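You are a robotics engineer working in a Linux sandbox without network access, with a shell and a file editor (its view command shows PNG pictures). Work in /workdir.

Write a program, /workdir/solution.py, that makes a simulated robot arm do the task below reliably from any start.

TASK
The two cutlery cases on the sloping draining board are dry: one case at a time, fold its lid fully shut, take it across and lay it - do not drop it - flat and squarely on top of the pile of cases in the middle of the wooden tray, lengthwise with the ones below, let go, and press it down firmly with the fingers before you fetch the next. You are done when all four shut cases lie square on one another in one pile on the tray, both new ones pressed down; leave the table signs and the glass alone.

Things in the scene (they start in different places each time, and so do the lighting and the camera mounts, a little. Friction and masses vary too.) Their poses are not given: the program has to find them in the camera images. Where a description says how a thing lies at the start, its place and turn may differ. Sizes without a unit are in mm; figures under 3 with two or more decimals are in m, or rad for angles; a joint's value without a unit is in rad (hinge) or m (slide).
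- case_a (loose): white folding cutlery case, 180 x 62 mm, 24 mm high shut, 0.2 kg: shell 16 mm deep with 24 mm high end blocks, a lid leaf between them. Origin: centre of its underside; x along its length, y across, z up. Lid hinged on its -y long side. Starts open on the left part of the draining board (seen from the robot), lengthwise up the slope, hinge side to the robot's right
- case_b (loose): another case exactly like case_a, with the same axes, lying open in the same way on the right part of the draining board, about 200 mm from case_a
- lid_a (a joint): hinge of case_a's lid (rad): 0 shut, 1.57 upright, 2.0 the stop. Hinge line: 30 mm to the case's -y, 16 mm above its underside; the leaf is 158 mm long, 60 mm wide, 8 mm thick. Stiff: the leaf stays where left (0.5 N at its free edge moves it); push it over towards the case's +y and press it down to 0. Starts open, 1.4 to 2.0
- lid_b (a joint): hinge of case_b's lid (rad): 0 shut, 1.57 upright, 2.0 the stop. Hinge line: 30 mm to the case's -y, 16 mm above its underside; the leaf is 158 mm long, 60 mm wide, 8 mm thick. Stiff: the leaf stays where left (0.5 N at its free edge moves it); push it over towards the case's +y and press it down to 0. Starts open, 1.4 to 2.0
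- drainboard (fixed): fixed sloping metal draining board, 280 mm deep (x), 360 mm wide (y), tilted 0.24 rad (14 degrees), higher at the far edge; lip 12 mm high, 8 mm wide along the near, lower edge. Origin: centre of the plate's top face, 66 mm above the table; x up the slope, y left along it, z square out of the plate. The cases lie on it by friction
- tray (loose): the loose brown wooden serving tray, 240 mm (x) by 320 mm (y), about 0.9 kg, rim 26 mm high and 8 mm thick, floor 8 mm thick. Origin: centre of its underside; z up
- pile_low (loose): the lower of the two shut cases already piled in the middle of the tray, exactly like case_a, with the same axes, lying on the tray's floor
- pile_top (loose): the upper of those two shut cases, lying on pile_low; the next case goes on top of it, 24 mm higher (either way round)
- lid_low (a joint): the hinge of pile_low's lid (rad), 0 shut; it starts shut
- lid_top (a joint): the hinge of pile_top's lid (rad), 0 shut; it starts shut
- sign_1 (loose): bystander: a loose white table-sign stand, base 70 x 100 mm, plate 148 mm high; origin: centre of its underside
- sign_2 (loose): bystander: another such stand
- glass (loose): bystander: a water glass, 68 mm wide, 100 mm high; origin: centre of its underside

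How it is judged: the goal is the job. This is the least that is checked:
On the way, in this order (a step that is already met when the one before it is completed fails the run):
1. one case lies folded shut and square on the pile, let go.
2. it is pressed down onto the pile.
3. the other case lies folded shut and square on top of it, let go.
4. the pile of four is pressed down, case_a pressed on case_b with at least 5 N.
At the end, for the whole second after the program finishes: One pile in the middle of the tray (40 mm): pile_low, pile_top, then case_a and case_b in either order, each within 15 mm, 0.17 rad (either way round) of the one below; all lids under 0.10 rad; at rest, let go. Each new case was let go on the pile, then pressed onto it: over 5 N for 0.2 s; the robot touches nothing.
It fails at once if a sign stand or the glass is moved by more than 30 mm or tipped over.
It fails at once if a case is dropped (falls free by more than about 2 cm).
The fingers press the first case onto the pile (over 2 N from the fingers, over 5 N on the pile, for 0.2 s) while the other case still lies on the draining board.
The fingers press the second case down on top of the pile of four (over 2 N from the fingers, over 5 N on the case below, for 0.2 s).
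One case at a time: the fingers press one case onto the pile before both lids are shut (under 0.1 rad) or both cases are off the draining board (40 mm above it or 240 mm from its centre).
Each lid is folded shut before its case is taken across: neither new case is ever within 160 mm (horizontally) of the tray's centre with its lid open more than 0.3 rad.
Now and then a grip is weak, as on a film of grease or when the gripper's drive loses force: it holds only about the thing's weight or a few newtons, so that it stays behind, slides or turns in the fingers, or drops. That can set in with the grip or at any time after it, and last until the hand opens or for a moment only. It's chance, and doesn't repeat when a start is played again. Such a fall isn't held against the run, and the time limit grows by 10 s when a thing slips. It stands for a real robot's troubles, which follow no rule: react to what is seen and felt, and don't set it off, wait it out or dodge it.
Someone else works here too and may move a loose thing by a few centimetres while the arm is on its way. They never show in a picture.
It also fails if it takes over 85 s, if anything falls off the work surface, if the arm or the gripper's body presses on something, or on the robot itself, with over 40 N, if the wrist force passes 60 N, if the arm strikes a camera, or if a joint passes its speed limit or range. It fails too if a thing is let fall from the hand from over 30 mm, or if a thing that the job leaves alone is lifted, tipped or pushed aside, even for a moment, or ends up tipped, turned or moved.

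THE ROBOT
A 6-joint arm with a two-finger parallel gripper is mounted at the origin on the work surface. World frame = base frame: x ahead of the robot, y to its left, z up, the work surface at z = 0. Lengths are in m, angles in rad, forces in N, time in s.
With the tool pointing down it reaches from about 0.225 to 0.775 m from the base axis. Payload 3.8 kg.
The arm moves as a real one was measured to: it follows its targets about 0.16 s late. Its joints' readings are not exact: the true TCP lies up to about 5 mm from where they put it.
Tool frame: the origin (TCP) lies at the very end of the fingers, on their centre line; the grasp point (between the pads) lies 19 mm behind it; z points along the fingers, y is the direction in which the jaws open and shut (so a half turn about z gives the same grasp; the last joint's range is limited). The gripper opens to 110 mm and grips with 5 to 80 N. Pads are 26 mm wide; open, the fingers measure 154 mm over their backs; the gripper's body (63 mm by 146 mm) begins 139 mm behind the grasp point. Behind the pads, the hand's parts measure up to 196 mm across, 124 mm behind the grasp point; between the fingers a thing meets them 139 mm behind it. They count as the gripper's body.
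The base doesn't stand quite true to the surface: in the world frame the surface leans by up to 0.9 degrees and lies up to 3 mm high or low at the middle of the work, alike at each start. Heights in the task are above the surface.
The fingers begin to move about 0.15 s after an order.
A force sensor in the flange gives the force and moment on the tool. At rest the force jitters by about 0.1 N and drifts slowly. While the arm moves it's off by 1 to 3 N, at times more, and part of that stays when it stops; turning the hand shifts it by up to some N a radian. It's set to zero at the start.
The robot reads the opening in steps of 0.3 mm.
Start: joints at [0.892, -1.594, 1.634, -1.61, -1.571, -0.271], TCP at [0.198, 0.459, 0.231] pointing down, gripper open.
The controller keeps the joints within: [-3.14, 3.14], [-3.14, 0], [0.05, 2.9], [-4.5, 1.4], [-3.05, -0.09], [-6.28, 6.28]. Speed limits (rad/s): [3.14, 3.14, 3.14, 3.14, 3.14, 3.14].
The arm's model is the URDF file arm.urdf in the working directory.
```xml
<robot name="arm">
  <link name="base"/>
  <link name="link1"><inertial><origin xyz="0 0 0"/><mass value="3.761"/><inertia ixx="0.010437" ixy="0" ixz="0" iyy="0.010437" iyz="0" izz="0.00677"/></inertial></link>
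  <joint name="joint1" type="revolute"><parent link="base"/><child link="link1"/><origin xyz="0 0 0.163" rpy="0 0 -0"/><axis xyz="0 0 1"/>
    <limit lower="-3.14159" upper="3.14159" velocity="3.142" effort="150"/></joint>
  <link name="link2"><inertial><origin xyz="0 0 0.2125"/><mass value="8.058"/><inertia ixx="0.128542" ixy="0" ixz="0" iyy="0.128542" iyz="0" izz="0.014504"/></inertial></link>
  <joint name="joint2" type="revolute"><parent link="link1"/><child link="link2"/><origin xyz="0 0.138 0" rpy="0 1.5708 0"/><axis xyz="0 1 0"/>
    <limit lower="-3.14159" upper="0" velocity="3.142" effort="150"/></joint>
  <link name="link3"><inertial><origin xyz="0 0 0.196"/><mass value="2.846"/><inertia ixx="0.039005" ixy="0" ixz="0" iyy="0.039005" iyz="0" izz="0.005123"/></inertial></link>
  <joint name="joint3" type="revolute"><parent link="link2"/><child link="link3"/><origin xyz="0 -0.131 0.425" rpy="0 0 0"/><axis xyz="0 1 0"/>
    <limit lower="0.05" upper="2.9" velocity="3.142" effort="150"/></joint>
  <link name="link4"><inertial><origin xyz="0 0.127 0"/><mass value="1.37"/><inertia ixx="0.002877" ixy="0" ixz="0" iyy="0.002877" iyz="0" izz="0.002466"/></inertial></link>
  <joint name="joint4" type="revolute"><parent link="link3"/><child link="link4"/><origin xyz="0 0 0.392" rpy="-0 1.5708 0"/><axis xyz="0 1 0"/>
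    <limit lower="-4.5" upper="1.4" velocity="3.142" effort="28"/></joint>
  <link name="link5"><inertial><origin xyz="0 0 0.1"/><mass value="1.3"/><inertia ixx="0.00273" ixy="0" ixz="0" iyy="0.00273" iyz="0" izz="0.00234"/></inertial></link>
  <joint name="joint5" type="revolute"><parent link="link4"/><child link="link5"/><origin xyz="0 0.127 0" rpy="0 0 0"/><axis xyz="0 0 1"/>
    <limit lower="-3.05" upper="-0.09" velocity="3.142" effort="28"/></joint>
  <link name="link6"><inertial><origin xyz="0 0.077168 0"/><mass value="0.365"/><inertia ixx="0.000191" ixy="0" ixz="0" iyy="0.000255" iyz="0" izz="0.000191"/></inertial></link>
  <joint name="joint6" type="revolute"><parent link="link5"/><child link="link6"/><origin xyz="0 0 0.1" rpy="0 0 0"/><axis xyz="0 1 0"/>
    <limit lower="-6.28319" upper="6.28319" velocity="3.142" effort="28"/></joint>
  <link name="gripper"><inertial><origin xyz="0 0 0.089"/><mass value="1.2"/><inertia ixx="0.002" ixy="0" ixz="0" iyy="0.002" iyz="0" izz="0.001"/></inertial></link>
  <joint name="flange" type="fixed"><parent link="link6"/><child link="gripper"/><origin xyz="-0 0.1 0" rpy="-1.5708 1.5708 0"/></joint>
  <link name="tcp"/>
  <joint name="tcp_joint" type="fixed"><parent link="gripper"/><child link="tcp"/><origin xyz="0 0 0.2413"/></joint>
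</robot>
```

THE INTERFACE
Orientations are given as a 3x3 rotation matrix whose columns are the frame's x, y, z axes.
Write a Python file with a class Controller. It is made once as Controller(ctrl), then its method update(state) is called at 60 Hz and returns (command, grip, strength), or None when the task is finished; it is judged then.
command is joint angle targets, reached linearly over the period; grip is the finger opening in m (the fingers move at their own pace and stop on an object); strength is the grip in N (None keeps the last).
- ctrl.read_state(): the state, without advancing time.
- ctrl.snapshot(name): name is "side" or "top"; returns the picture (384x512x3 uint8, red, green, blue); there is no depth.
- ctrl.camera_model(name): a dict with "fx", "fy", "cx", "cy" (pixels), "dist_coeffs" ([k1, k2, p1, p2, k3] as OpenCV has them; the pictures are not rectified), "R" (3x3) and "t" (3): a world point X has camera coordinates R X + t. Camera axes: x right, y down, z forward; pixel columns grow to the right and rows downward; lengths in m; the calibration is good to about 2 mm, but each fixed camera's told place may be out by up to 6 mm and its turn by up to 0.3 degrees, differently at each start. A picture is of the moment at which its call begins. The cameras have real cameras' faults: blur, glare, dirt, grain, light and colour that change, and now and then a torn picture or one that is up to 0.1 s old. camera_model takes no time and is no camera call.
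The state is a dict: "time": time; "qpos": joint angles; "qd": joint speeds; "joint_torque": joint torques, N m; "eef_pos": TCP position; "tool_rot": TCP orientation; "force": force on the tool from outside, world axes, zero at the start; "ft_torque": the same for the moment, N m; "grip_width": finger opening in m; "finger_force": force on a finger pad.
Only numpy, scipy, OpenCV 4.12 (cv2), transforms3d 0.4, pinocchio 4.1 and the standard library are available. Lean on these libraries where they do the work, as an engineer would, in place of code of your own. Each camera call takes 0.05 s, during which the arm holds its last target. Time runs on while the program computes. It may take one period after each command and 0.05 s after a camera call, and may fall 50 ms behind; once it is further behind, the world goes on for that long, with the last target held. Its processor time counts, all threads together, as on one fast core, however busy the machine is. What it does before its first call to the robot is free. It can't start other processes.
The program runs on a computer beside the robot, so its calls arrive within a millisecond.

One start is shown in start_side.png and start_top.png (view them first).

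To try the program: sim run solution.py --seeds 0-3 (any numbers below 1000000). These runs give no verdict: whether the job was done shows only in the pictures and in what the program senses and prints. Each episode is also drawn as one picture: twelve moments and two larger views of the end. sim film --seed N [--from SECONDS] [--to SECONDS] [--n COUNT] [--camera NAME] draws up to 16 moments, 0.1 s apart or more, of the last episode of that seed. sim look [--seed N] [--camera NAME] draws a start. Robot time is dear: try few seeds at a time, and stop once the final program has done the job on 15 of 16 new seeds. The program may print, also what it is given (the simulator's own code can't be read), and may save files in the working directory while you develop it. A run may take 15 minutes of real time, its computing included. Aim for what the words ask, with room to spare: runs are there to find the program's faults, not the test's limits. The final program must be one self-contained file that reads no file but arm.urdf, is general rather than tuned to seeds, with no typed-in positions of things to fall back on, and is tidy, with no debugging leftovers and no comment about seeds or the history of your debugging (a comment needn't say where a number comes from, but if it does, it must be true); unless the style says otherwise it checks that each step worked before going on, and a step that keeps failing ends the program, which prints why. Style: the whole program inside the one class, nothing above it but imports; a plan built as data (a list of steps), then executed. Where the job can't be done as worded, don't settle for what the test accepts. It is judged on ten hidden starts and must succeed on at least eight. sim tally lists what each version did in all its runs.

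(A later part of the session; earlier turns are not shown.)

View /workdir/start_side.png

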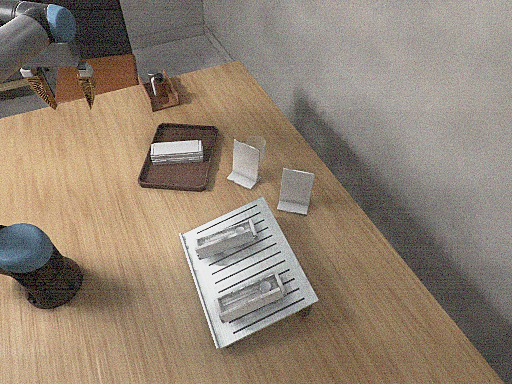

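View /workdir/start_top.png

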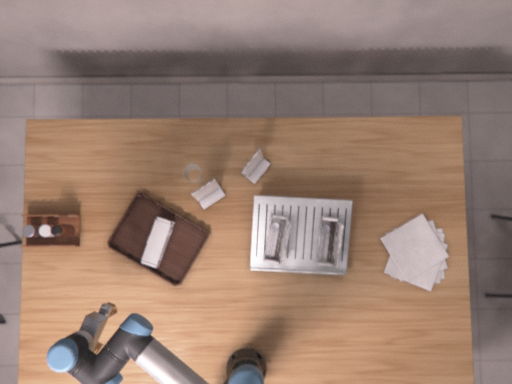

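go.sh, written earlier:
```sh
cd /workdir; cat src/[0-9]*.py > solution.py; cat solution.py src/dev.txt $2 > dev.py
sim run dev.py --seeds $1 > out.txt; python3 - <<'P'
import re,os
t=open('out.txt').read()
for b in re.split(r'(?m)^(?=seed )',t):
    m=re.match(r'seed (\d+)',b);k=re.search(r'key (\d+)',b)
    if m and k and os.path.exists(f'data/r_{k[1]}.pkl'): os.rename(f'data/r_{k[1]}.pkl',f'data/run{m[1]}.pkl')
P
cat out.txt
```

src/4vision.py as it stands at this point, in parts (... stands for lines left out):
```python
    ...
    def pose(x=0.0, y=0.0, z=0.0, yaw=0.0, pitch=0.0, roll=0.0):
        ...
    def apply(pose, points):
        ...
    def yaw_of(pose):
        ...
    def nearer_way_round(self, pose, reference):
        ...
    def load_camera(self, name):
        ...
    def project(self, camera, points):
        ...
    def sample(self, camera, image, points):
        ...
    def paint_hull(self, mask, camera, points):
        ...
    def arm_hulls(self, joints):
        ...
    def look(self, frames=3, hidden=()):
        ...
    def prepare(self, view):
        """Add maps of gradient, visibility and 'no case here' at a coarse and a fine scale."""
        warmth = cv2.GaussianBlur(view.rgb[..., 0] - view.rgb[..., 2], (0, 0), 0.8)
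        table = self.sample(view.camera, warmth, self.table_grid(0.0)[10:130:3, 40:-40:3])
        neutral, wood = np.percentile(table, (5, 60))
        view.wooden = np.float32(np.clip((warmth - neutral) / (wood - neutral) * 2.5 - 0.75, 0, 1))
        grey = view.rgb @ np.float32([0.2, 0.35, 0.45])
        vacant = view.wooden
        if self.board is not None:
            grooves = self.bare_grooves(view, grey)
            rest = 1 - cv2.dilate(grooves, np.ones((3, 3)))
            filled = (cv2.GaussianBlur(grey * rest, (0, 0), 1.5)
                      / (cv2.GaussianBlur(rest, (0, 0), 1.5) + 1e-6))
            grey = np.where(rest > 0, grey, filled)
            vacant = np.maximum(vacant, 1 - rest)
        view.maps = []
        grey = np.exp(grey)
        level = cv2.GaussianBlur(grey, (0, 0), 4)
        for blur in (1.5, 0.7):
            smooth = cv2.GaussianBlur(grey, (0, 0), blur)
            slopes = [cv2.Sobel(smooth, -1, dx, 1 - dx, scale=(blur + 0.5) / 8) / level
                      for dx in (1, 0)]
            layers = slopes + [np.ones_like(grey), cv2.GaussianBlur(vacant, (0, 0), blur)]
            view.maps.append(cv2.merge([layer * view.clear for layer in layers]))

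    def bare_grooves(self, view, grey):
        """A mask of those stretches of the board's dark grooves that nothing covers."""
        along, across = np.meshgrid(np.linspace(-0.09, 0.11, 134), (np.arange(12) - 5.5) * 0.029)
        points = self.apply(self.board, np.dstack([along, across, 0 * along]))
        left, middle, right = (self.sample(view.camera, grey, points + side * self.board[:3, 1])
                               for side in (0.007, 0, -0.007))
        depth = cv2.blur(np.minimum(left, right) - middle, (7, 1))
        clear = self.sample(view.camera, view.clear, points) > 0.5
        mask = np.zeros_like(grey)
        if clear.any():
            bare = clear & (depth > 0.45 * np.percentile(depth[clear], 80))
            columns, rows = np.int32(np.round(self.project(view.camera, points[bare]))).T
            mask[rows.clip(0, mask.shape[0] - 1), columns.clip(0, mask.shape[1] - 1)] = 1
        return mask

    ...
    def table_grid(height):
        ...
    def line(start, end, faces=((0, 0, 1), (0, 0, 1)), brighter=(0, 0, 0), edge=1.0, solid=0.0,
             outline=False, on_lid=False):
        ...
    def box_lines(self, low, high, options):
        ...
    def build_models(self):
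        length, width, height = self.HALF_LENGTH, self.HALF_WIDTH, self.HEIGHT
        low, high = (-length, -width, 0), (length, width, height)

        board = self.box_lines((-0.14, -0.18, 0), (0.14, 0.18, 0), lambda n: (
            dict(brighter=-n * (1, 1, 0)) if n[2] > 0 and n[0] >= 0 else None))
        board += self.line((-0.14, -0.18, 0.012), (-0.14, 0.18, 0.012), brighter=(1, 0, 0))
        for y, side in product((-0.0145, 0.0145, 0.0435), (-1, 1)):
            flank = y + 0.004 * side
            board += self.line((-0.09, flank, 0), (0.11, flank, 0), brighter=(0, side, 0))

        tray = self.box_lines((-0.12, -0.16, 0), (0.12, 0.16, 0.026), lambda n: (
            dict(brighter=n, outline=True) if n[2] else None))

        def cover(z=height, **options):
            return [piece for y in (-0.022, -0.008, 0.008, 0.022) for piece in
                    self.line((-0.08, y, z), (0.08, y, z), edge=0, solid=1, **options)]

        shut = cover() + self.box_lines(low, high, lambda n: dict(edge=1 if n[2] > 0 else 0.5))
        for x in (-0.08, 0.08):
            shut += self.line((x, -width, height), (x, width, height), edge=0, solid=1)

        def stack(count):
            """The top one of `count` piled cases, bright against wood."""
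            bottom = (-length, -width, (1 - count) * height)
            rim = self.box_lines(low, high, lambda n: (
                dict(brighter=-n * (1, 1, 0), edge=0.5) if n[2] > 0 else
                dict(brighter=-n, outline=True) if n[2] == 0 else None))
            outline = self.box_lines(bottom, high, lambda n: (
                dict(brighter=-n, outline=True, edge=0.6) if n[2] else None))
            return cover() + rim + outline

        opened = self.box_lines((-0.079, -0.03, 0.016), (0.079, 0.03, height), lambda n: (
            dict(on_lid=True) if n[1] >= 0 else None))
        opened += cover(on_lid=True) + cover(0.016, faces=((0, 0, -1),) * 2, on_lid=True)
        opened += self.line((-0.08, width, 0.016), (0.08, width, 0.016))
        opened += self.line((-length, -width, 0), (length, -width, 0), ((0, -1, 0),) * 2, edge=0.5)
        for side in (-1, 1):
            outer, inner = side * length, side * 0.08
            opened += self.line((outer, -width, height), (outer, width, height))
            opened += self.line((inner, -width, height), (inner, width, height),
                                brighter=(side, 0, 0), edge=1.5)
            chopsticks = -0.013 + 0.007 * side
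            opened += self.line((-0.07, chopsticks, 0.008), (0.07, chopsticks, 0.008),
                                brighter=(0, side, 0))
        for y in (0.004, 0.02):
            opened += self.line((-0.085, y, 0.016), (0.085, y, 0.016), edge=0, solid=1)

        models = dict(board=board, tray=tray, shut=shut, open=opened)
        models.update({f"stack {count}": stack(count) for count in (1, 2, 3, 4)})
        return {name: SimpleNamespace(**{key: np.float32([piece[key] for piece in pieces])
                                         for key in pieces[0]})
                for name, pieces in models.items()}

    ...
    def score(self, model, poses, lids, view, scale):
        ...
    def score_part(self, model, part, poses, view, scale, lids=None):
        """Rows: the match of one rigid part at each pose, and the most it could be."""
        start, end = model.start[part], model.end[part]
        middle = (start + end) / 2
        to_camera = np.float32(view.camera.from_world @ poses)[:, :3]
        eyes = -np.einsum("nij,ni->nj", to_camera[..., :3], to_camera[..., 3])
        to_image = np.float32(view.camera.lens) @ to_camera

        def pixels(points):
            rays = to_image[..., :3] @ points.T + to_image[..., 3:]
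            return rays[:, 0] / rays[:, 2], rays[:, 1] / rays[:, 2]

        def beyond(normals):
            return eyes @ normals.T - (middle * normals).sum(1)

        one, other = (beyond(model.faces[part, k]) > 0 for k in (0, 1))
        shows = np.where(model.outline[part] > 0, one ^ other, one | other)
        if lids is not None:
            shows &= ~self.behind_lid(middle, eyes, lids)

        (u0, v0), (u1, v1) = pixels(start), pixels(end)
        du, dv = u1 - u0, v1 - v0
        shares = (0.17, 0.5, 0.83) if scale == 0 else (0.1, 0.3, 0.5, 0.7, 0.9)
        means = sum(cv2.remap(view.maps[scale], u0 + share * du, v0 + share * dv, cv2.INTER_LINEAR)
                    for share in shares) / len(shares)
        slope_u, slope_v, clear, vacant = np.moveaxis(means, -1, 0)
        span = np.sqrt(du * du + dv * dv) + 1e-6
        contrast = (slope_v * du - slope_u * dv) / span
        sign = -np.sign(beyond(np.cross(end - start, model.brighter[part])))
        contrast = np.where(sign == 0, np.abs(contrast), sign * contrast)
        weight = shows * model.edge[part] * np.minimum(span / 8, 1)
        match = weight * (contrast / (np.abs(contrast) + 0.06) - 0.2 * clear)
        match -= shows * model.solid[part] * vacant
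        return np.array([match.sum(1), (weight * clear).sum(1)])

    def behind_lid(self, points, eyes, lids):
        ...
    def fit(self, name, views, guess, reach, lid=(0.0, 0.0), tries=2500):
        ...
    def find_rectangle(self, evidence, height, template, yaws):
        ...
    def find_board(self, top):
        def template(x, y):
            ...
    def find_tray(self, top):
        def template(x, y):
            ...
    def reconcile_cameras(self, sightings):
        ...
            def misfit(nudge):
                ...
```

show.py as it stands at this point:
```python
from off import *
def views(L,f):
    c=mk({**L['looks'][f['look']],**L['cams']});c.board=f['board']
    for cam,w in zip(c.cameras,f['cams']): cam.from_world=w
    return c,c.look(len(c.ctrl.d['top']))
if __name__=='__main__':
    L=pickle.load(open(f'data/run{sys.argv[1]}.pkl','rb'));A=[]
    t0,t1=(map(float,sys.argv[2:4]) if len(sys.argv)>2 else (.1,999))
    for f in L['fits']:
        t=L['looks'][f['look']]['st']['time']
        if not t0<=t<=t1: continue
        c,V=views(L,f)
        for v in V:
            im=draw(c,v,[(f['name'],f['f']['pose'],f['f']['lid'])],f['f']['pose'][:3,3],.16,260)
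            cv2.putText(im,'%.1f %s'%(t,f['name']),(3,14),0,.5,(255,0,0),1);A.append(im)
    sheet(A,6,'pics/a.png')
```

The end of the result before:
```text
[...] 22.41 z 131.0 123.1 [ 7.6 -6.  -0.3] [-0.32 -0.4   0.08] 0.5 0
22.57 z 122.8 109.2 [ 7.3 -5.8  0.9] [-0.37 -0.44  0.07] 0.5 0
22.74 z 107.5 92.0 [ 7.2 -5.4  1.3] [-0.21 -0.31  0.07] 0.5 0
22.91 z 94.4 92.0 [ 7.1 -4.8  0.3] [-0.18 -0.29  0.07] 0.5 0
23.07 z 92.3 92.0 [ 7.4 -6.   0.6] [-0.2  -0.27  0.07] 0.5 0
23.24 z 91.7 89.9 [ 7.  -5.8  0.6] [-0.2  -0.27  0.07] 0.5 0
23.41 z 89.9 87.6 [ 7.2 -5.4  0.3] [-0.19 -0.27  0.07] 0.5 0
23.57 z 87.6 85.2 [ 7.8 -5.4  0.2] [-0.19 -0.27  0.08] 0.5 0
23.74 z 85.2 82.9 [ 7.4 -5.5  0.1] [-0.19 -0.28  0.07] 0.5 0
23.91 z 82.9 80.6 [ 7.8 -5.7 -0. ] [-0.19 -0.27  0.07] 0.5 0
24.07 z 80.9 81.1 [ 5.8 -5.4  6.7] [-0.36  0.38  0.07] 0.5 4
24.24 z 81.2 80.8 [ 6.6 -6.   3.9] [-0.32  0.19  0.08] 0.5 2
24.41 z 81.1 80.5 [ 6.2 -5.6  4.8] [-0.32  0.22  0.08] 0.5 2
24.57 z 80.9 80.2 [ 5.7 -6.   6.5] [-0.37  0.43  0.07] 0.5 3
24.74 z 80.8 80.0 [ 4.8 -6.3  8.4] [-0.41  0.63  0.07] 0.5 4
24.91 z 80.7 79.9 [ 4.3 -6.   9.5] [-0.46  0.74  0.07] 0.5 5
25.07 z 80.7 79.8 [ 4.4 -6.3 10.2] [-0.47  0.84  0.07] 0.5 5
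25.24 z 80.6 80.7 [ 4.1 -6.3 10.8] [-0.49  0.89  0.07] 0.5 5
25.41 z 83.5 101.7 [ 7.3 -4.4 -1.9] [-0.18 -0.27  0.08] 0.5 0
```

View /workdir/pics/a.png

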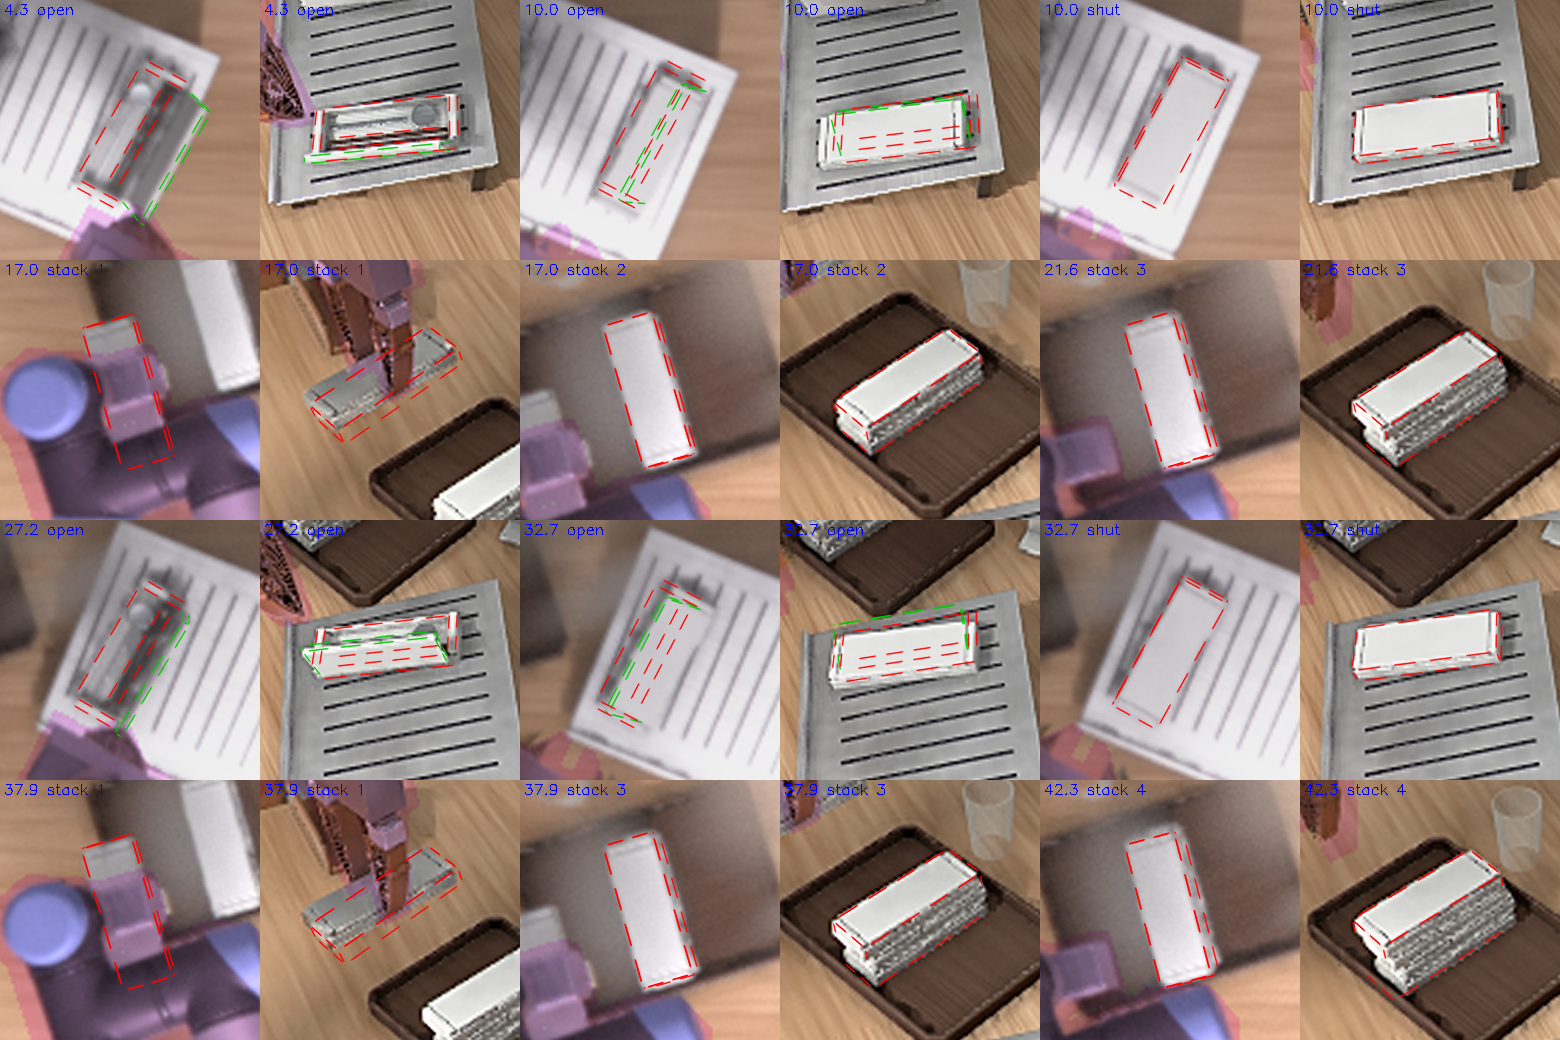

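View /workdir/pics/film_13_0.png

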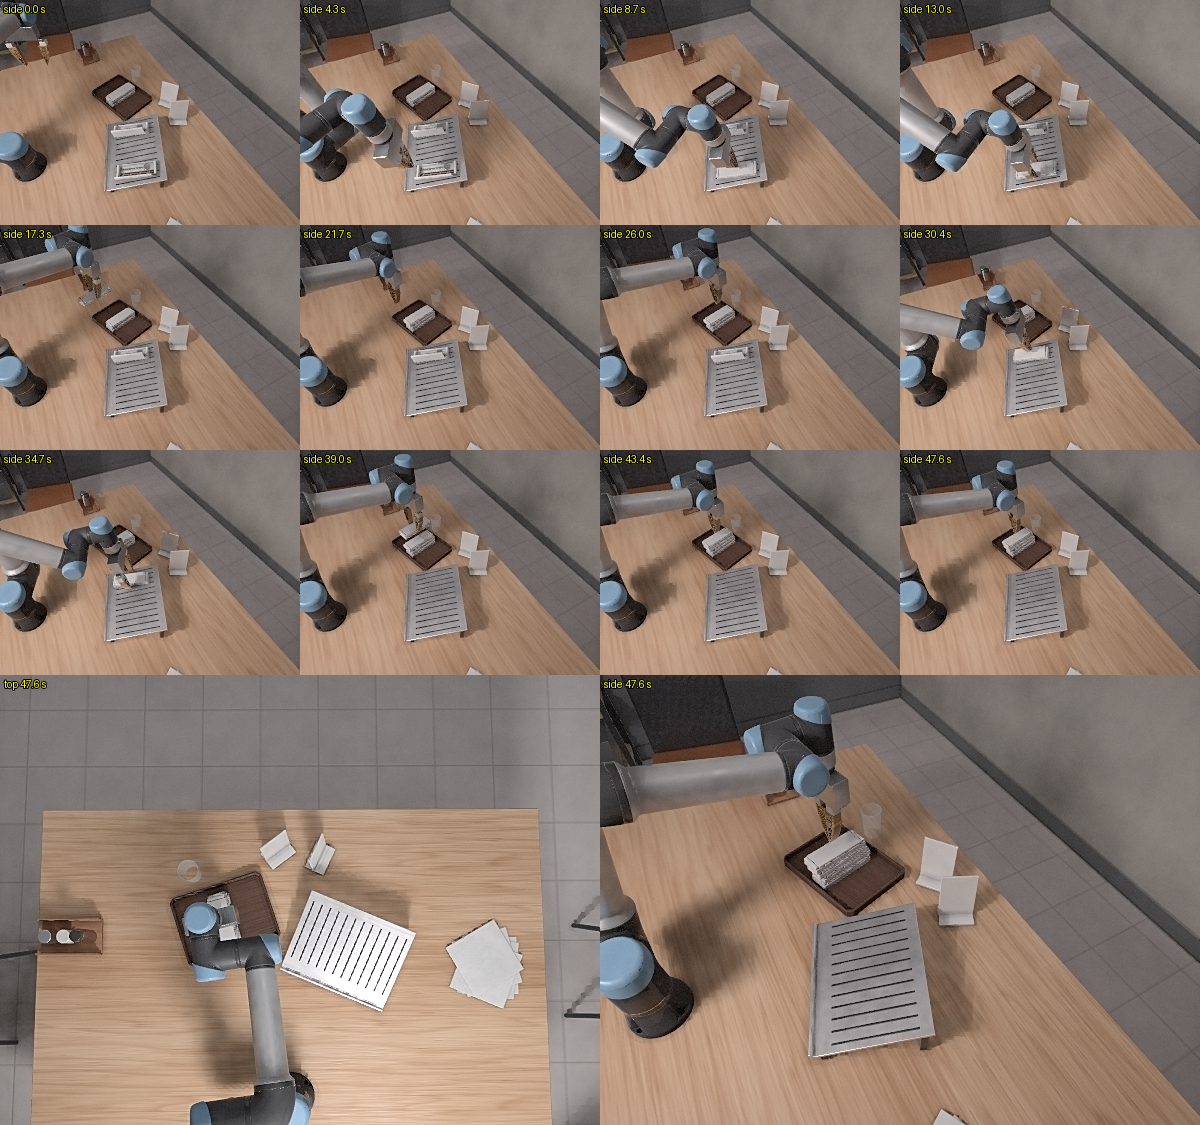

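```bash
cd /workdir; python3 - <<'E'
s=open('src/4vision.py').read()
a=s.index('        view.maps = []');b=s.index('    def bare_grooves')
s=s[:a]+'''        view.maps = {"brightness": self.edge_maps(np.exp(grey), vacant, view.clear),
                     "colour": self.edge_maps(np.exp(-warmth), vacant, view.clear)}

    @staticmethod
    def edge_maps(image, vacant, clear):
        """Relative gradient, visibility and 'no case here', at a coarse and a fine scale."""
        level = cv2.GaussianBlur(image, (0, 0), 4)
        maps = []
        for blur in (1.5, 0.7):
            smooth = cv2.GaussianBlur(image, (0, 0), blur)
            slopes = [cv2.Sobel(smooth, -1, dx, 1 - dx, scale=(blur + 0.5) / 8) / level
                      for dx in (1, 0)]
            layers = slopes + [1.0, cv2.GaussianBlur(vacant, (0, 0), blur)]
            maps.append(cv2.merge([layer * clear for layer in layers]))
        return maps

'''+s[b:]
s=s.replace('"""Add maps of gradient, visibility and \'no case here\' at a coarse and a fine scale."""','"""Add the maps that models are matched to, with the board\'s grooves painted out."""')
s=s.replace('view.rgb[..., 2], (0, 0), 0.8)','view.rgb[..., 2], (0, 0), 0.7)')
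s=s.replace('''        means = sum(cv2.remap(view.maps[scale], u0''','''        maps = view.maps[model.cue][scale]
        means = sum(cv2.remap(maps, u0''')
s=s.replace('''        opened = self.box_lines((-0.079''','''        loose = cover() + self.box_lines(low, high, lambda n: dict(brighter=-n, outline=True))

        opened = self.box_lines((-0.079''').replace('open=opened)','loose=loose, open=opened)').replace('in (1, 2, 3, 4)}','in (2, 3, 4)}')
s=s.replace('''        return {name: SimpleNamespace(**{key: np.float32([piece[key] for piece in pieces])
                                         for key in pieces[0]})''','''        return {name: SimpleNamespace(cue="colour" if name == "loose" else "brightness",
                                      **{key: np.float32([piece[key] for piece in pieces])
                                         for key in pieces[0]})''')
open('src/4vision.py','w').write(s)
E
sed -i "s/'stack 1'/'loose'/" src/1plan.py
cat > t.py <<'E'
from show import *
L=pickle.load(open('data/run0.pkl','rb'))
for f in L['fits']:
    if f['name']=='stack 1':
        c,V=views(L,f)
        for k in range(3):
            r=c.fit('loose',V,f['guess'],*f['a']);d=np.linalg.inv(f['guess'])@r.pose;print(d[:3,3],d[:3,0],r.quality,r.seen)
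E
python3 t.py; bash go.sh 1-6
```

```text
[ 0.0015  0.0049 -0.0009] [0.9995 0.0217 0.0238] 0.50756496 13.623647
[ 0.0012  0.0045 -0.0012] [0.9996 0.0143 0.0228] 0.5078833 13.61973
[0.003  0.0058 0.0006] [0.9988 0.0391 0.0292] 0.5085732 13.5969925
[-0.0027  0.0063  0.0007] [0.9979 0.0393 0.052 ] 0.5170219 13.895825
[-0.0028  0.0059  0.0003] [0.9983 0.0318 0.0488] 0.5164611 13.914598
[-0.0028  0.006   0.0004] [0.9983 0.0328 0.0476] 0.5166602 13.909584
seed 1: ran (48.59 s, 1.48 s of it while the program computed)
  peaks (forces smoothed over 0.04 s; joint_speed as a share of its limit): {'wrist_N': 10.94, 'joint_speed': 0.58}
  printed:
    key 35174
    survey 0.0
    shut 1.3417
       4.4 fit open d [ 0.2 -4.8 -0. ] [ 0.  0. -0.] lid 1.30 m 10.4 seen 59 q 0.18
    True [0.0001 0.0099 0.0239]
    pick 10.0833
       10.3 fit open d [-1.3  8.5 -0. ] [-0.02  0.    0.  ] lid 0.81 m 3.1 seen 48 q 0.06
       10.3 fit shut d [-1.   3.6 -0. ] [-0.01  0.    0.  ] lid 0.00 m 4.0 seen 30 q 0.14
    w 0.059701 39.99687482602894
    lay 13.4333
       16.4 fit loose d [-1.5  1.1 -2.3] [-0.04  0.09 -0.  ] lid 0.00 m 3.1 seen 14 q 0.22
    held [-0.0015  0.0011 -0.0063]
       16.4 fit stack 2 d [-2.4  0.1  0. ] [-0.01  0.    0.  ] lid 0.00 m 15.9 seen 27 q 0.59
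    laid [-0.     -0.      0.0016]
    press 19.6833
       20.9 fit stack 3 d [-4.3  0.1  0. ] [-0.04  0.    0.  ] lid 0.00 m 15.4 seen 26 q 0.60
    True [-0.0001 -0.0003  0.0253]
    shut 24.9833
       27.4 fit open d [ 1.9 -2.7  0. ] [ 0.01  0.   -0.  ] lid 1.52 m 17.8 seen 54 q 0.33
    True [0.0002 0.0099 0.0235]
    pick 32.8583
       33.1 fit open d [-1.8  6.6 -0. ] [-0.02  0.    0.  ] lid 0.79 m 9.1 seen 46 q 0.20
       33.1 fit shut d [-0.6  7.1 -0. ] [-0.  0. -0.] lid 0.00 m 13.6 seen 30 q 0.46
    w 0.061016 6.427754759788513
    lay 36.3917
       38.9 fit loose d [ 30. -20.  20.] [-0.04  0.3  -0.  ] lid 0.00 m -9.9 seen 13 q -0.74
    held [ 0.03  -0.02   0.016]
       38.9 fit stack 3 d [0.2 0.4 0. ] [0. 0. 0.] lid 0.00 m 16.1 seen 27 q 0.59
    laid [ 0.0001  0.     -0.0026]
    press 42.5667
       43.9 fit stack 4 d [0.8 3.2 0. ] [0.01 0.   0.  ] lid 0.00 m 3.1 seen 25 q 0.12
    Traceback (most recent call last):
      File "/workdir/dev.py", line 655, in update
        try: r=Base.update(s,st)
               ~~~~~~~~~~~^^^^^^
      File "/workdir/dev.py", line 63, in update
        next(self.running)
        ~~~~^^^^^^^^^^^^^^
      File "/workdir/dev.py", line 73, in execute
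        print(s.__name__,self.state['time']); yield from s(c)
                                              ^^^^^^^^^^^^^^^
      File "/workdir/dev.py", line 135, in press
        print((yield from self.push(up,free,11,.5)),(np.linalg.inv(c.pose)@self.hand())[:3,3])
               ^^^^^^^^^^^^^^^^^^^^^^^^^^^^^^^^^^^
      File "/workdir/dev.py", line 241, in push
        felt = (self.state["force"] - free) @ up
                ~~~~~~~~~~~~~~~~~~~~^~~~~~
    TypeError: unsupported operand type(s) for -: 'float' and 'NoneType'
seed 2: ran (46.18 s, 1.34 s of it while the program computed)
  peaks (forces smoothed over 0.04 s; joint_speed as a share of its limit): {'wrist_N': 14.23, 'joint_speed': 0.57}
  printed:
    key 50998
    survey 0.0
    shut 1.0667
       4.4 fit open d [ 0.5 -3.   0. ] [0.02 0.   0.  ] lid 1.60 m 19.0 seen 61 q 0.31
    True [0.0002 0.0099 0.0253]
    pick 9.65
       9.9 fit open d [ 1.3 -0.2  0. ] [-0.04  0.   -0.  ] lid 0.53 m 10.7 seen 47 q 0.23
       9.9 fit shut d [-0.9  0.8  0. ] [-0.04  0.    0.  ] lid 0.00 m 9.6 seen 31 q 0.31
    w 0.059701 39.93421428836882
    lay 13.0833
       15.5 fit loose d [0.7 5.6 1.4] [ 0.04 -0.03  0.  ] lid 0.00 m 7.6 seen 17 q 0.45
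    held [ 0.0007  0.0056 -0.0026]
       15.5 fit stack 2 d [ 1.4 -0.3  0. ] [-0.01  0.    0.  ] lid 0.00 m 12.9 seen 28 q 0.46
    laid [-0.0001 -0.      0.0023]
    press 18.825
       20.1 fit stack 3 d [-1.4 -2.6  0. ] [0.02 0.   0.  ] lid 0.00 m 14.4 seen 28 q 0.52
    True [-0.0002  0.0002  0.0258]
    shut 23.9083
       25.8 fit open d [ 1.1 -4.7  0. ] [-0.  0. -0.] lid 1.63 m 19.5 seen 56 q 0.35
    True [0.0002 0.01   0.0245]
    pick 31.0167
       31.3 fit open d [ 0.2 -0.8  0. ] [-0.02  0.   -0.  ] lid 0.60 m 11.0 seen 47 q 0.23
       31.3 fit shut d [-1.3  0.7 -0. ] [ 0.02  0.   -0.  ] lid 0.00 m 11.1 seen 31 q 0.36
    w 0.059701 39.993222216144204
    lay 34.4917
       36.6 fit loose d [0.3 5.  0.7] [ 0.02 -0.03  0.  ] lid 0.00 m 7.7 seen 17 q 0.46
    held [ 0.0003  0.005  -0.0033]
       36.6 fit stack 3 d [8.  0.9 0. ] [-0.02  0.    0.  ] lid 0.00 m 10.9 seen 28 q 0.39
    laid [-0.0001  0.      0.0021]
    press 39.7583
       41.0 fit stack 4 d [-3.1 -1.8  0. ] [0.01 0.   0.  ] lid 0.00 m 14.0 seen 28 q 0.50
    True [-0.0002  0.0002  0.0258]
seed 3: ran (48.16 s, 1.23 s of it while the program computed)
  peaks (forces smoothed over 0.04 s; joint_speed as a share of its limit): {'wrist_N': 15.13, 'joint_speed': 0.68}
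  printed:
    key 45905
    survey 0.0
    shut 0.9083
       3.8 fit open d [ 0.2 -0.3  0. ] [0. 0. 0.] lid 1.94 m 26.5 seen 67 q 0.40
    True [0.0001 0.0099 0.0238]
    pick 9.6333
       9.9 fit open d [-17.7   9.8  -0. ] [-0.02  0.   -0.  ] lid 0.47 m 3.5 seen 47 q 0.07
       9.9 fit shut d [-19.5  -0.2   0. ] [-0.02  0.    0.  ] lid 0.00 m 4.8 seen 30 q 0.16
    w 0.059963999999999996 39.65317483568242
    lay 12.9917
       15.9 fit loose d [-14.8   5.6  -4.5] [-0.01 -0.04  0.  ] lid 0.00 m 7.5 seen 15 q 0.51
    held [-0.0148  0.0056 -0.0085]
       15.9 fit stack 2 d [-6.3  1.7  0. ] [0.02 0.   0.  ] lid 0.00 m 13.3 seen 28 q 0.48
    laid [-0.     -0.      0.0025]
    press 19.1833
       20.4 fit stack 3 d [-1.1 -3.6  0. ] [0.02 0.   0.  ] lid 0.00 m 15.3 seen 28 q 0.54
    True [-0.0001  0.0002  0.0265]
    shut 24.3
       27.1 fit open d [-0.9  1.2  0. ] [0.01 0.   0.  ] lid 1.30 m 19.7 seen 58 q 0.34
    True [0.0002 0.0099 0.0258]
    pick 32.275
       32.5 fit open d [ 2.4 -4.9 -0. ] [-0.  0.  0.] lid 0.72 m 9.7 seen 49 q 0.20
       32.5 fit shut d [ 0.5 -3.2 -0. ] [-0.02  0.    0.  ] lid 0.00 m 9.1 seen 31 q 0.29
    w 0.059701 39.938712882393475
    lay 35.7667
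       38.6 fit loose d [ 5.1  6.  -6.4] [-0.04  0.   -0.  ] lid 0.00 m 7.6 seen 14 q 0.54
    held [ 0.0051  0.006  -0.0104]
       38.6 fit stack 3 d [0.8 2.3 0. ] [-0.01  0.    0.  ] lid 0.00 m 8.3 seen 28 q 0.30
    laid [-0.0002 -0.0001  0.0032]
    press 41.7417
       43.0 fit stack 4 d [ 0.5 -2.   0. ] [0.03 0.   0.  ] lid 0.00 m 13.7 seen 28 q 0.49
    True [-0.0001  0.0003  0.0265]
seed 4: ran (50.95 s, 1.25 s of it while the program computed)
  peaks (forces smoothed over 0.04 s; joint_speed as a share of its limit): {'wrist_N': 9.99, 'joint_speed': 0.58}
  printed:
    key 10329
    survey 0.0
    shut 1.1083
       4.7 fit open d [-0.2 -0.1 -0. ] [-0.  0.  0.] lid 1.79 m 30.6 seen 67 q 0.46
    True [0.0001 0.0099 0.0224]
    pick 11.2083
       11.5 fit open d [0.2 5.7 0. ] [-0.05  0.    0.  ] lid 0.58 m 5.5 seen 52 q 0.10
       11.5 fit shut d [-1.4  5.2  0. ] [ 0.  0. -0.] lid 0.00 m 6.7 seen 30 q 0.23
    w 0.059701 40.00278159838615
    lay 14.5917
       17.4 fit loose d [-5.2 -2.  -1.1] [-0.   -0.03 -0.  ] lid 0.00 m 6.6 seen 12 q 0.56
    held [-0.0052 -0.002  -0.0051]
       17.4 fit stack 2 d [-0.1 -0.2  0. ] [0. 0. 0.] lid 0.00 m 15.6 seen 28 q 0.56
    laid [-0.0001 -0.      0.0012]
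    press 20.7583
       22.0 fit stack 3 d [ 1.1 -0.   0. ] [0.01 0.   0.  ] lid 0.00 m 16.6 seen 28 q 0.60
    True [-0.0002  0.0003  0.0239]
    shut 26.375
       28.4 fit open d [ 0.5 -3.7 -0. ] [0.01 0.   0.  ] lid 1.34 m 11.2 seen 57 q 0.19
    True [0.0002 0.0098 0.0242]
    pick 35.075
       35.3 fit open d [0.7 6.1 0. ] [-0.01  0.    0.  ] lid 0.92 m 2.7 seen 48 q 0.06
       35.3 fit shut d [-0.8  2.7 -0. ] [-0.01  0.    0.  ] lid 0.00 m 1.6 seen 30 q 0.05
    w 0.058649 40.5433395186739
    lay 38.475
       40.7 fit loose d [-3.5 -1.7 -0.7] [ 0.02 -0.03 -0.  ] lid 0.00 m 6.8 seen 12 q 0.57
    held [-0.0035 -0.0017 -0.0047]
       40.7 fit stack 3 d [1.4 0.2 0. ] [0. 0. 0.] lid 0.00 m 13.8 seen 28 q 0.50
    laid [-0.     -0.      0.0005]
    press 44.0167
       45.3 fit stack 4 d [ 0.6 -0.6  0. ] [0.02 0.   0.  ] lid 0.00 m 16.3 seen 28 q 0.59
    True [-0.0002  0.0003  0.0238]
seed 5: ran (47.53 s, 1.05 s of it while the program computed)
  peaks (forces smoothed over 0.04 s; joint_speed as a share of its limit): {'wrist_N': 13.76, 'joint_speed': 0.65}
  printed:
    key 95091
    survey 0.0
    shut 0.9
       3.9 fit open d [-0.8 -0.3  0. ] [-0.02  0.    0.  ] lid 1.30 m 19.1 seen 61 q 0.31
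    True [0.0002 0.0099 0.0229]
    pick 9.7083
       10.0 fit open d [-0.6  5.6  0. ] [ 0.  0. -0.] lid 0.40 m 4.6 seen 47 q 0.10
       10.0 fit shut d [-0.4  2.   0. ] [0.05 0.   0.  ] lid 0.00 m 10.0 seen 30 q 0.34
    w 0.059701 39.986173594370484
    lay 13.1
       16.1 fit loose d [-7.3 -6.1 -3.1] [-0.02  0.02 -0.  ] lid 0.00 m 3.5 seen 16 q 0.22
    held [-0.0073 -0.0061 -0.0071]
       16.1 fit stack 2 d [0.1 0.1 0. ] [0. 0. 0.] lid 0.00 m 16.2 seen 27 q 0.59
    laid [-0.0001 -0.      0.0035]
    press 19.2917
       20.5 fit stack 3 d [0.9 4.  0. ] [-0.  0.  0.] lid 0.00 m 15.3 seen 27 q 0.56
    True [-0.0003 -0.0001  0.0272]
    shut 24.2917
       26.2 fit open d [-2.  -1.8 -0. ] [-0.04  0.    0.  ] lid 1.33 m 23.8 seen 61 q 0.39
    True [0.0002 0.01   0.0234]
    pick 32.05
       32.3 fit open d [ 1.7 15.2 -0. ] [ 0.04  0.   -0.  ] lid 0.61 m 9.5 seen 47 q 0.20
       32.3 fit shut d [ 0.   0.4 -0. ] [ 0.02  0.   -0.  ] lid 0.00 m 11.3 seen 31 q 0.36
    w 0.059701 39.99750996474177
    lay 35.4667
       38.0 fit loose d [-4.8 -7.6 -4.5] [-0.04  0.03  0.  ] lid 0.00 m 3.7 seen 16 q 0.23
    held [-0.0048 -0.0076 -0.0085]
       38.0 fit stack 3 d [0.1 0.3 0. ] [0.01 0.   0.  ] lid 0.00 m 15.2 seen 27 q 0.55
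    laid [-0.      0.      0.0034]
    press 41.1833
       42.4 fit stack 4 d [0.6 3.2 0. ] [-0.  0.  0.] lid 0.00 m 12.9 seen 27 q 0.47
    True [-0.0003 -0.0001  0.0271]
seed 6: ran (48.61 s, 0.96 s of it while the program computed)
  peaks (forces smoothed over 0.04 s; joint_speed as a share of its limit): {'wrist_N': 10.75, 'joint_speed': 0.56}
  printed:
    key 92057
    survey 0.0
    shut 0.9167
       4.0 fit open d [ 0.2 -0.1  0. ] [0. 0. 0.] lid 1.39 m 15.7 seen 60 q 0.26
    True [0.0002 0.0099 0.0231]
    pick 9.825
       10.1 fit open d [18.8  6.9  0. ] [-0.02  0.   -0.  ] lid 0.46 m 3.5 seen 51 q 0.07
       10.1 fit shut d [-0.9  3.5  0. ] [ 0.03  0.   -0.  ] lid 0.00 m 4.2 seen 31 q 0.14
    w 0.059701 39.97818865114823
    lay 13.2333
       16.4 fit loose d [-3.9  5.1 -1.8] [-0.   -0.01  0.  ] lid 0.00 m 8.7 seen 15 q 0.58
    held [-0.0039  0.0051 -0.0058]
       16.4 fit stack 2 d [-1.1  0.2  0. ] [-0.  0.  0.] lid 0.00 m 14.3 seen 23 q 0.61
    laid [-0.     -0.      0.0016]
    press 19.7167
       21.0 fit stack 3 d [0.7 1.4 0. ] [0. 0. 0.] lid 0.00 m 15.8 seen 27 q 0.59
    True [-0.0002 -0.0001  0.0254]
    shut 24.9667
       27.1 fit open d [-0.4 -0.2  0. ] [-0.  0.  0.] lid 1.84 m 27.4 seen 63 q 0.43
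    True [0.0002 0.01   0.024 ]
    pick 32.7417
       33.0 fit open d [19.2  6.2  0. ] [0.01 0.   0.  ] lid 0.40 m 9.8 seen 45 q 0.22
       33.0 fit shut d [-0.6  3.1  0. ] [-0.01  0.    0.  ] lid 0.00 m 13.2 seen 30 q 0.44
    w 0.059701 39.99434378114529
    lay 36.1167
       38.9 fit loose d [-3.6  2.9 -3.2] [-0.04  0.02  0.  ] lid 0.00 m 8.7 seen 15 q 0.57
    held [-0.0036  0.0029 -0.0072]
       38.9 fit stack 3 d [-0.5  0.3  0. ] [0. 0. 0.] lid 0.00 m 14.1 seen 23 q 0.60
    laid [-0.0001 -0.0001  0.0016]
    press 42.0583
       43.3 fit stack 4 d [1.5 1.9 0. ] [0.01 0.   0.  ] lid 0.00 m 15.4 seen 27 q 0.58
    True [-0.0002 -0.0002  0.0253]
seed 1 drawn, picture: /workdir/pics/film_19_1.png
seed 2 drawn, picture: /workdir/pics/film_19_2.png
seed 3 drawn, picture: /workdir/pics/film_19_3.png
seed 4 drawn, picture: /workdir/pics/film_19_4.png
seed 5 drawn, picture: /workdir/pics/film_19_5.png
seed 6 drawn, picture: /workdir/pics/film_19_6.png
6 run
```

```bash
cd /workdir; cat > kind.py <<'E'
from show import *
# kind.py name seeds...  : refit and draw every fit of that kind
A=[]
for s in sys.argv[2:]:
    L=pickle.load(open(f'data/run{s}.pkl','rb'))
    for f in L['fits']:
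        t=L['looks'][f['look']]['st']['time']
        if t<.1 or not f['name'].startswith(sys.argv[1]): continue
        c,V=views(L,f);r=c.fit(f['name'],V,f['guess'],*f['a'],**f['k']);d=np.linalg.inv(f['guess'])@r.pose
        print(s,'%.1f'%t,f['name'],(d[:3,3]*1e3).round(1),'yaw %.2f lid %.2f m %.1f q %.2f (was %.2f)'%(c.yaw_of(d),r.lid,r.match,r.quality,f['f']['quality']))
        for v in V:
            im=draw(c,v,[(f['name'],r.pose,r.lid)],r.pose[:3,3],.15,230)
            cv2.putText(im,'%s %.1f'%(s,t),(3,14),0,.5,(255,0,0),1);A.append(im)
sheet(A,8,'pics/a.png')
E
python3 kind.py shut 1 2 3 4 5 6; cp pics/a.png pics/b.png; python3 kind.py loose 1 2 3 4 5 6; cat > lg.py <<'E'
import pickle,numpy as np,sys
np.set_printoptions(precision=3,suppress=True,linewidth=200)
g=np.array(pickle.load(open(f'/workdir/data/run{sys.argv[1]}.pkl','rb'))['log'])
for r in g[(g[:,0]>float(sys.argv[2]))&(g[:,0]<float(sys.argv[3]))][::int(sys.argv[4])]: print('%.2f'%r[0],r[1:4],r[7:10].round(1),r[10:13].round(2),'%.1f %.1f'%(r[13]*1e3,r[14]))
E
python3 lg.py 1 35.5 37.2 4
```

View /workdir/pics/b.png

View /workdir/pics/a.png

```text
1 10.3 shut [-1.   3.5 -0. ] yaw -0.01 lid 0.00 m 4.0 q 0.14 (was 0.14)
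1 33.1 shut [-0.5  7.  -0. ] yaw -0.00 lid 0.00 m 13.6 q 0.46 (was 0.46)
2 9.9 shut [-0.8  0.8  0. ] yaw -0.04 lid 0.00 m 9.6 q 0.31 (was 0.31)
2 31.3 shut [-1.2  0.5 -0. ] yaw 0.02 lid 0.00 m 11.1 q 0.36 (was 0.36)
3 9.9 shut [-35.4   4.5  -0. ] yaw -0.09 lid 0.00 m 4.8 q 0.16 (was 0.16)
3 32.5 shut [ 0.6 -3.2 -0. ] yaw -0.02 lid 0.00 m 9.1 q 0.29 (was 0.29)
4 11.5 shut [-1.5  5.2  0. ] yaw 0.00 lid 0.00 m 6.7 q 0.23 (was 0.23)
4 35.3 shut [-0.8  2.7 -0. ] yaw -0.01 lid 0.00 m 1.6 q 0.05 (was 0.05)
5 10.0 shut [-0.5  2.1 -0. ] yaw 0.05 lid 0.00 m 10.0 q 0.34 (was 0.34)
5 32.3 shut [0.  0.6 0. ] yaw 0.01 lid 0.00 m 11.3 q 0.36 (was 0.36)
6 10.1 shut [-0.9  3.4  0. ] yaw 0.03 lid 0.00 m 4.2 q 0.14 (was 0.14)
6 33.0 shut [-0.5  3.1  0. ] yaw -0.01 lid 0.00 m 13.2 q 0.44 (was 0.44)
1 16.4 loose [-1.6  1.6 -2.4] yaw -0.04 lid 0.00 m 3.1 q 0.21 (was 0.22)
1 38.9 loose [ 30. -20.  20.] yaw -0.04 lid 0.00 m -9.9 q -0.74 (was -0.74)
2 15.5 loose [0.8 5.6 1.3] yaw 0.04 lid 0.00 m 7.6 q 0.45 (was 0.45)
2 36.6 loose [0.5 5.3 0.4] yaw 0.02 lid 0.00 m 7.7 q 0.46 (was 0.46)
3 15.9 loose [-14.6   5.6  -3.6] yaw -0.02 lid 0.00 m 7.5 q 0.51 (was 0.51)
3 38.6 loose [ 3.9  6.  -7.5] yaw -0.04 lid 0.00 m 7.6 q 0.53 (was 0.54)
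4 17.4 loose [-5.4 -2.  -1.6] yaw -0.00 lid 0.00 m 6.6 q 0.56 (was 0.56)
4 40.7 loose [-2.9 -2.   0. ] yaw 0.02 lid 0.00 m 6.8 q 0.58 (was 0.57)
5 16.1 loose [-7.1 -5.7 -2.7] yaw -0.01 lid 0.00 m 3.5 q 0.22 (was 0.22)
5 38.0 loose [-4.6 -8.1 -4.8] yaw -0.04 lid 0.00 m 3.7 q 0.23 (was 0.23)
6 16.4 loose [-4.  6. -1.] yaw 0.01 lid 0.00 m 8.7 q 0.58 (was 0.58)
6 38.9 loose [-3.3  4.3 -2.2] yaw -0.01 lid 0.00 m 8.7 q 0.57 (was 0.57)
35.51 [ 0.56  -0.078  0.068] [-9.3 -0.6 -0.6] [-0.05  0.68  0.04] 85.7 0.0
35.58 [ 0.56  -0.078  0.068] [-11.6  -6.6   0.4] [-0.38  1.19 -0.03] 61.3 4.7
35.64 [ 0.56  -0.078  0.068] [-9.6 -0.5 -0.1] [0.05 0.75 0.08] 59.7 40.0
35.71 [ 0.56  -0.078  0.068] [-9.8 -0.7 -0.1] [0.04 0.77 0.06] 59.7 40.0
35.77 [ 0.56  -0.078  0.068] [-9.4 -0.6 -0.8] [-0.02  0.71  0.08] 60.5 10.2
35.84 [ 0.56  -0.078  0.068] [-9.4 -0.5 -0.8] [-0.03  0.7   0.07] 61.0 6.6
35.91 [ 0.56  -0.078  0.068] [-9.5 -0.6 -0.5] [-0.02  0.71  0.08] 61.0 6.4
35.98 [ 0.56  -0.078  0.068] [-9.3 -0.4 -0.8] [-0.04  0.72  0.07] 61.0 6.4
36.04 [ 0.56  -0.078  0.068] [-9.3 -0.6 -1.7] [-0.08  0.66  0.06] 61.0 6.4
36.11 [ 0.56  -0.078  0.069] [-9.2 -1.3 -2.3] [-0.12  0.67  0.05] 61.0 6.4
36.17 [ 0.559 -0.078  0.071] [-9.2 -0.9 -2.3] [-0.11  0.67  0.05] 60.8 6.4
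36.24 [ 0.559 -0.078  0.074] [-9.1 -0.2 -2.1] [-0.08  0.67  0.05] 60.5 6.4
36.31 [ 0.558 -0.078  0.077] [-8.4 -0.6 -2.5] [-0.03  0.67  0.08] 59.7 6.4
36.38 [ 0.557 -0.078  0.081] [-8.5 -1.2 -0.9] [0.04 0.67 0.07] 58.6 6.2
36.44 [ 0.556 -0.078  0.084] [-9.7 -0.9 -2.6] [0.04 0.82 0.07] 51.3 41.8
36.51 [ 0.556 -0.079  0.087] [-10.   -1.    3.8] [-0.07  0.61  0.04] 14.7 2.6
36.58 [ 0.556 -0.078  0.09 ] [-9.2 -0.6 -2.4] [-0.04  0.74  0.05] 3.7 0.0
36.64 [ 0.555 -0.078  0.096] [-9.9 -0.8 -2.8] [-0.05  0.74  0.05] 0.8 0.0
36.71 [ 0.555 -0.078  0.107] [-8.4 -0.9 -2.2] [-0.05  0.74  0.05] 0.5 0.0
36.77 [ 0.556 -0.079  0.123] [-7.7  0.1 -3. ] [-0.04  0.7   0.05] 0.5 0.0
36.84 [ 0.556 -0.079  0.142] [-9.8 -1.2 -3.8] [-0.06  0.66  0.06] 0.5 0.0
36.91 [ 0.556 -0.079  0.16 ] [-9.6 -1.5  1.3] [-0.06  0.58  0.05] 0.5 0.0
36.98 [ 0.556 -0.079  0.173] [-9.8 -1.1  2.1] [-0.19  0.51  0.01] 0.5 0.0
37.04 [ 0.555 -0.076  0.18 ] [-9.2 -3.4  0.1] [-0.38  0.55 -0.02] 0.5 0.0
37.11 [ 0.552 -0.068  0.183] [-8.3 -2.4 -1.5] [-0.47  0.56 -0.04] 0.5 0.0
37.17 [ 0.548 -0.053  0.184] [-8.8 -1.8 -0.4] [-0.47  0.54 -0.04] 0.5 0.0
```

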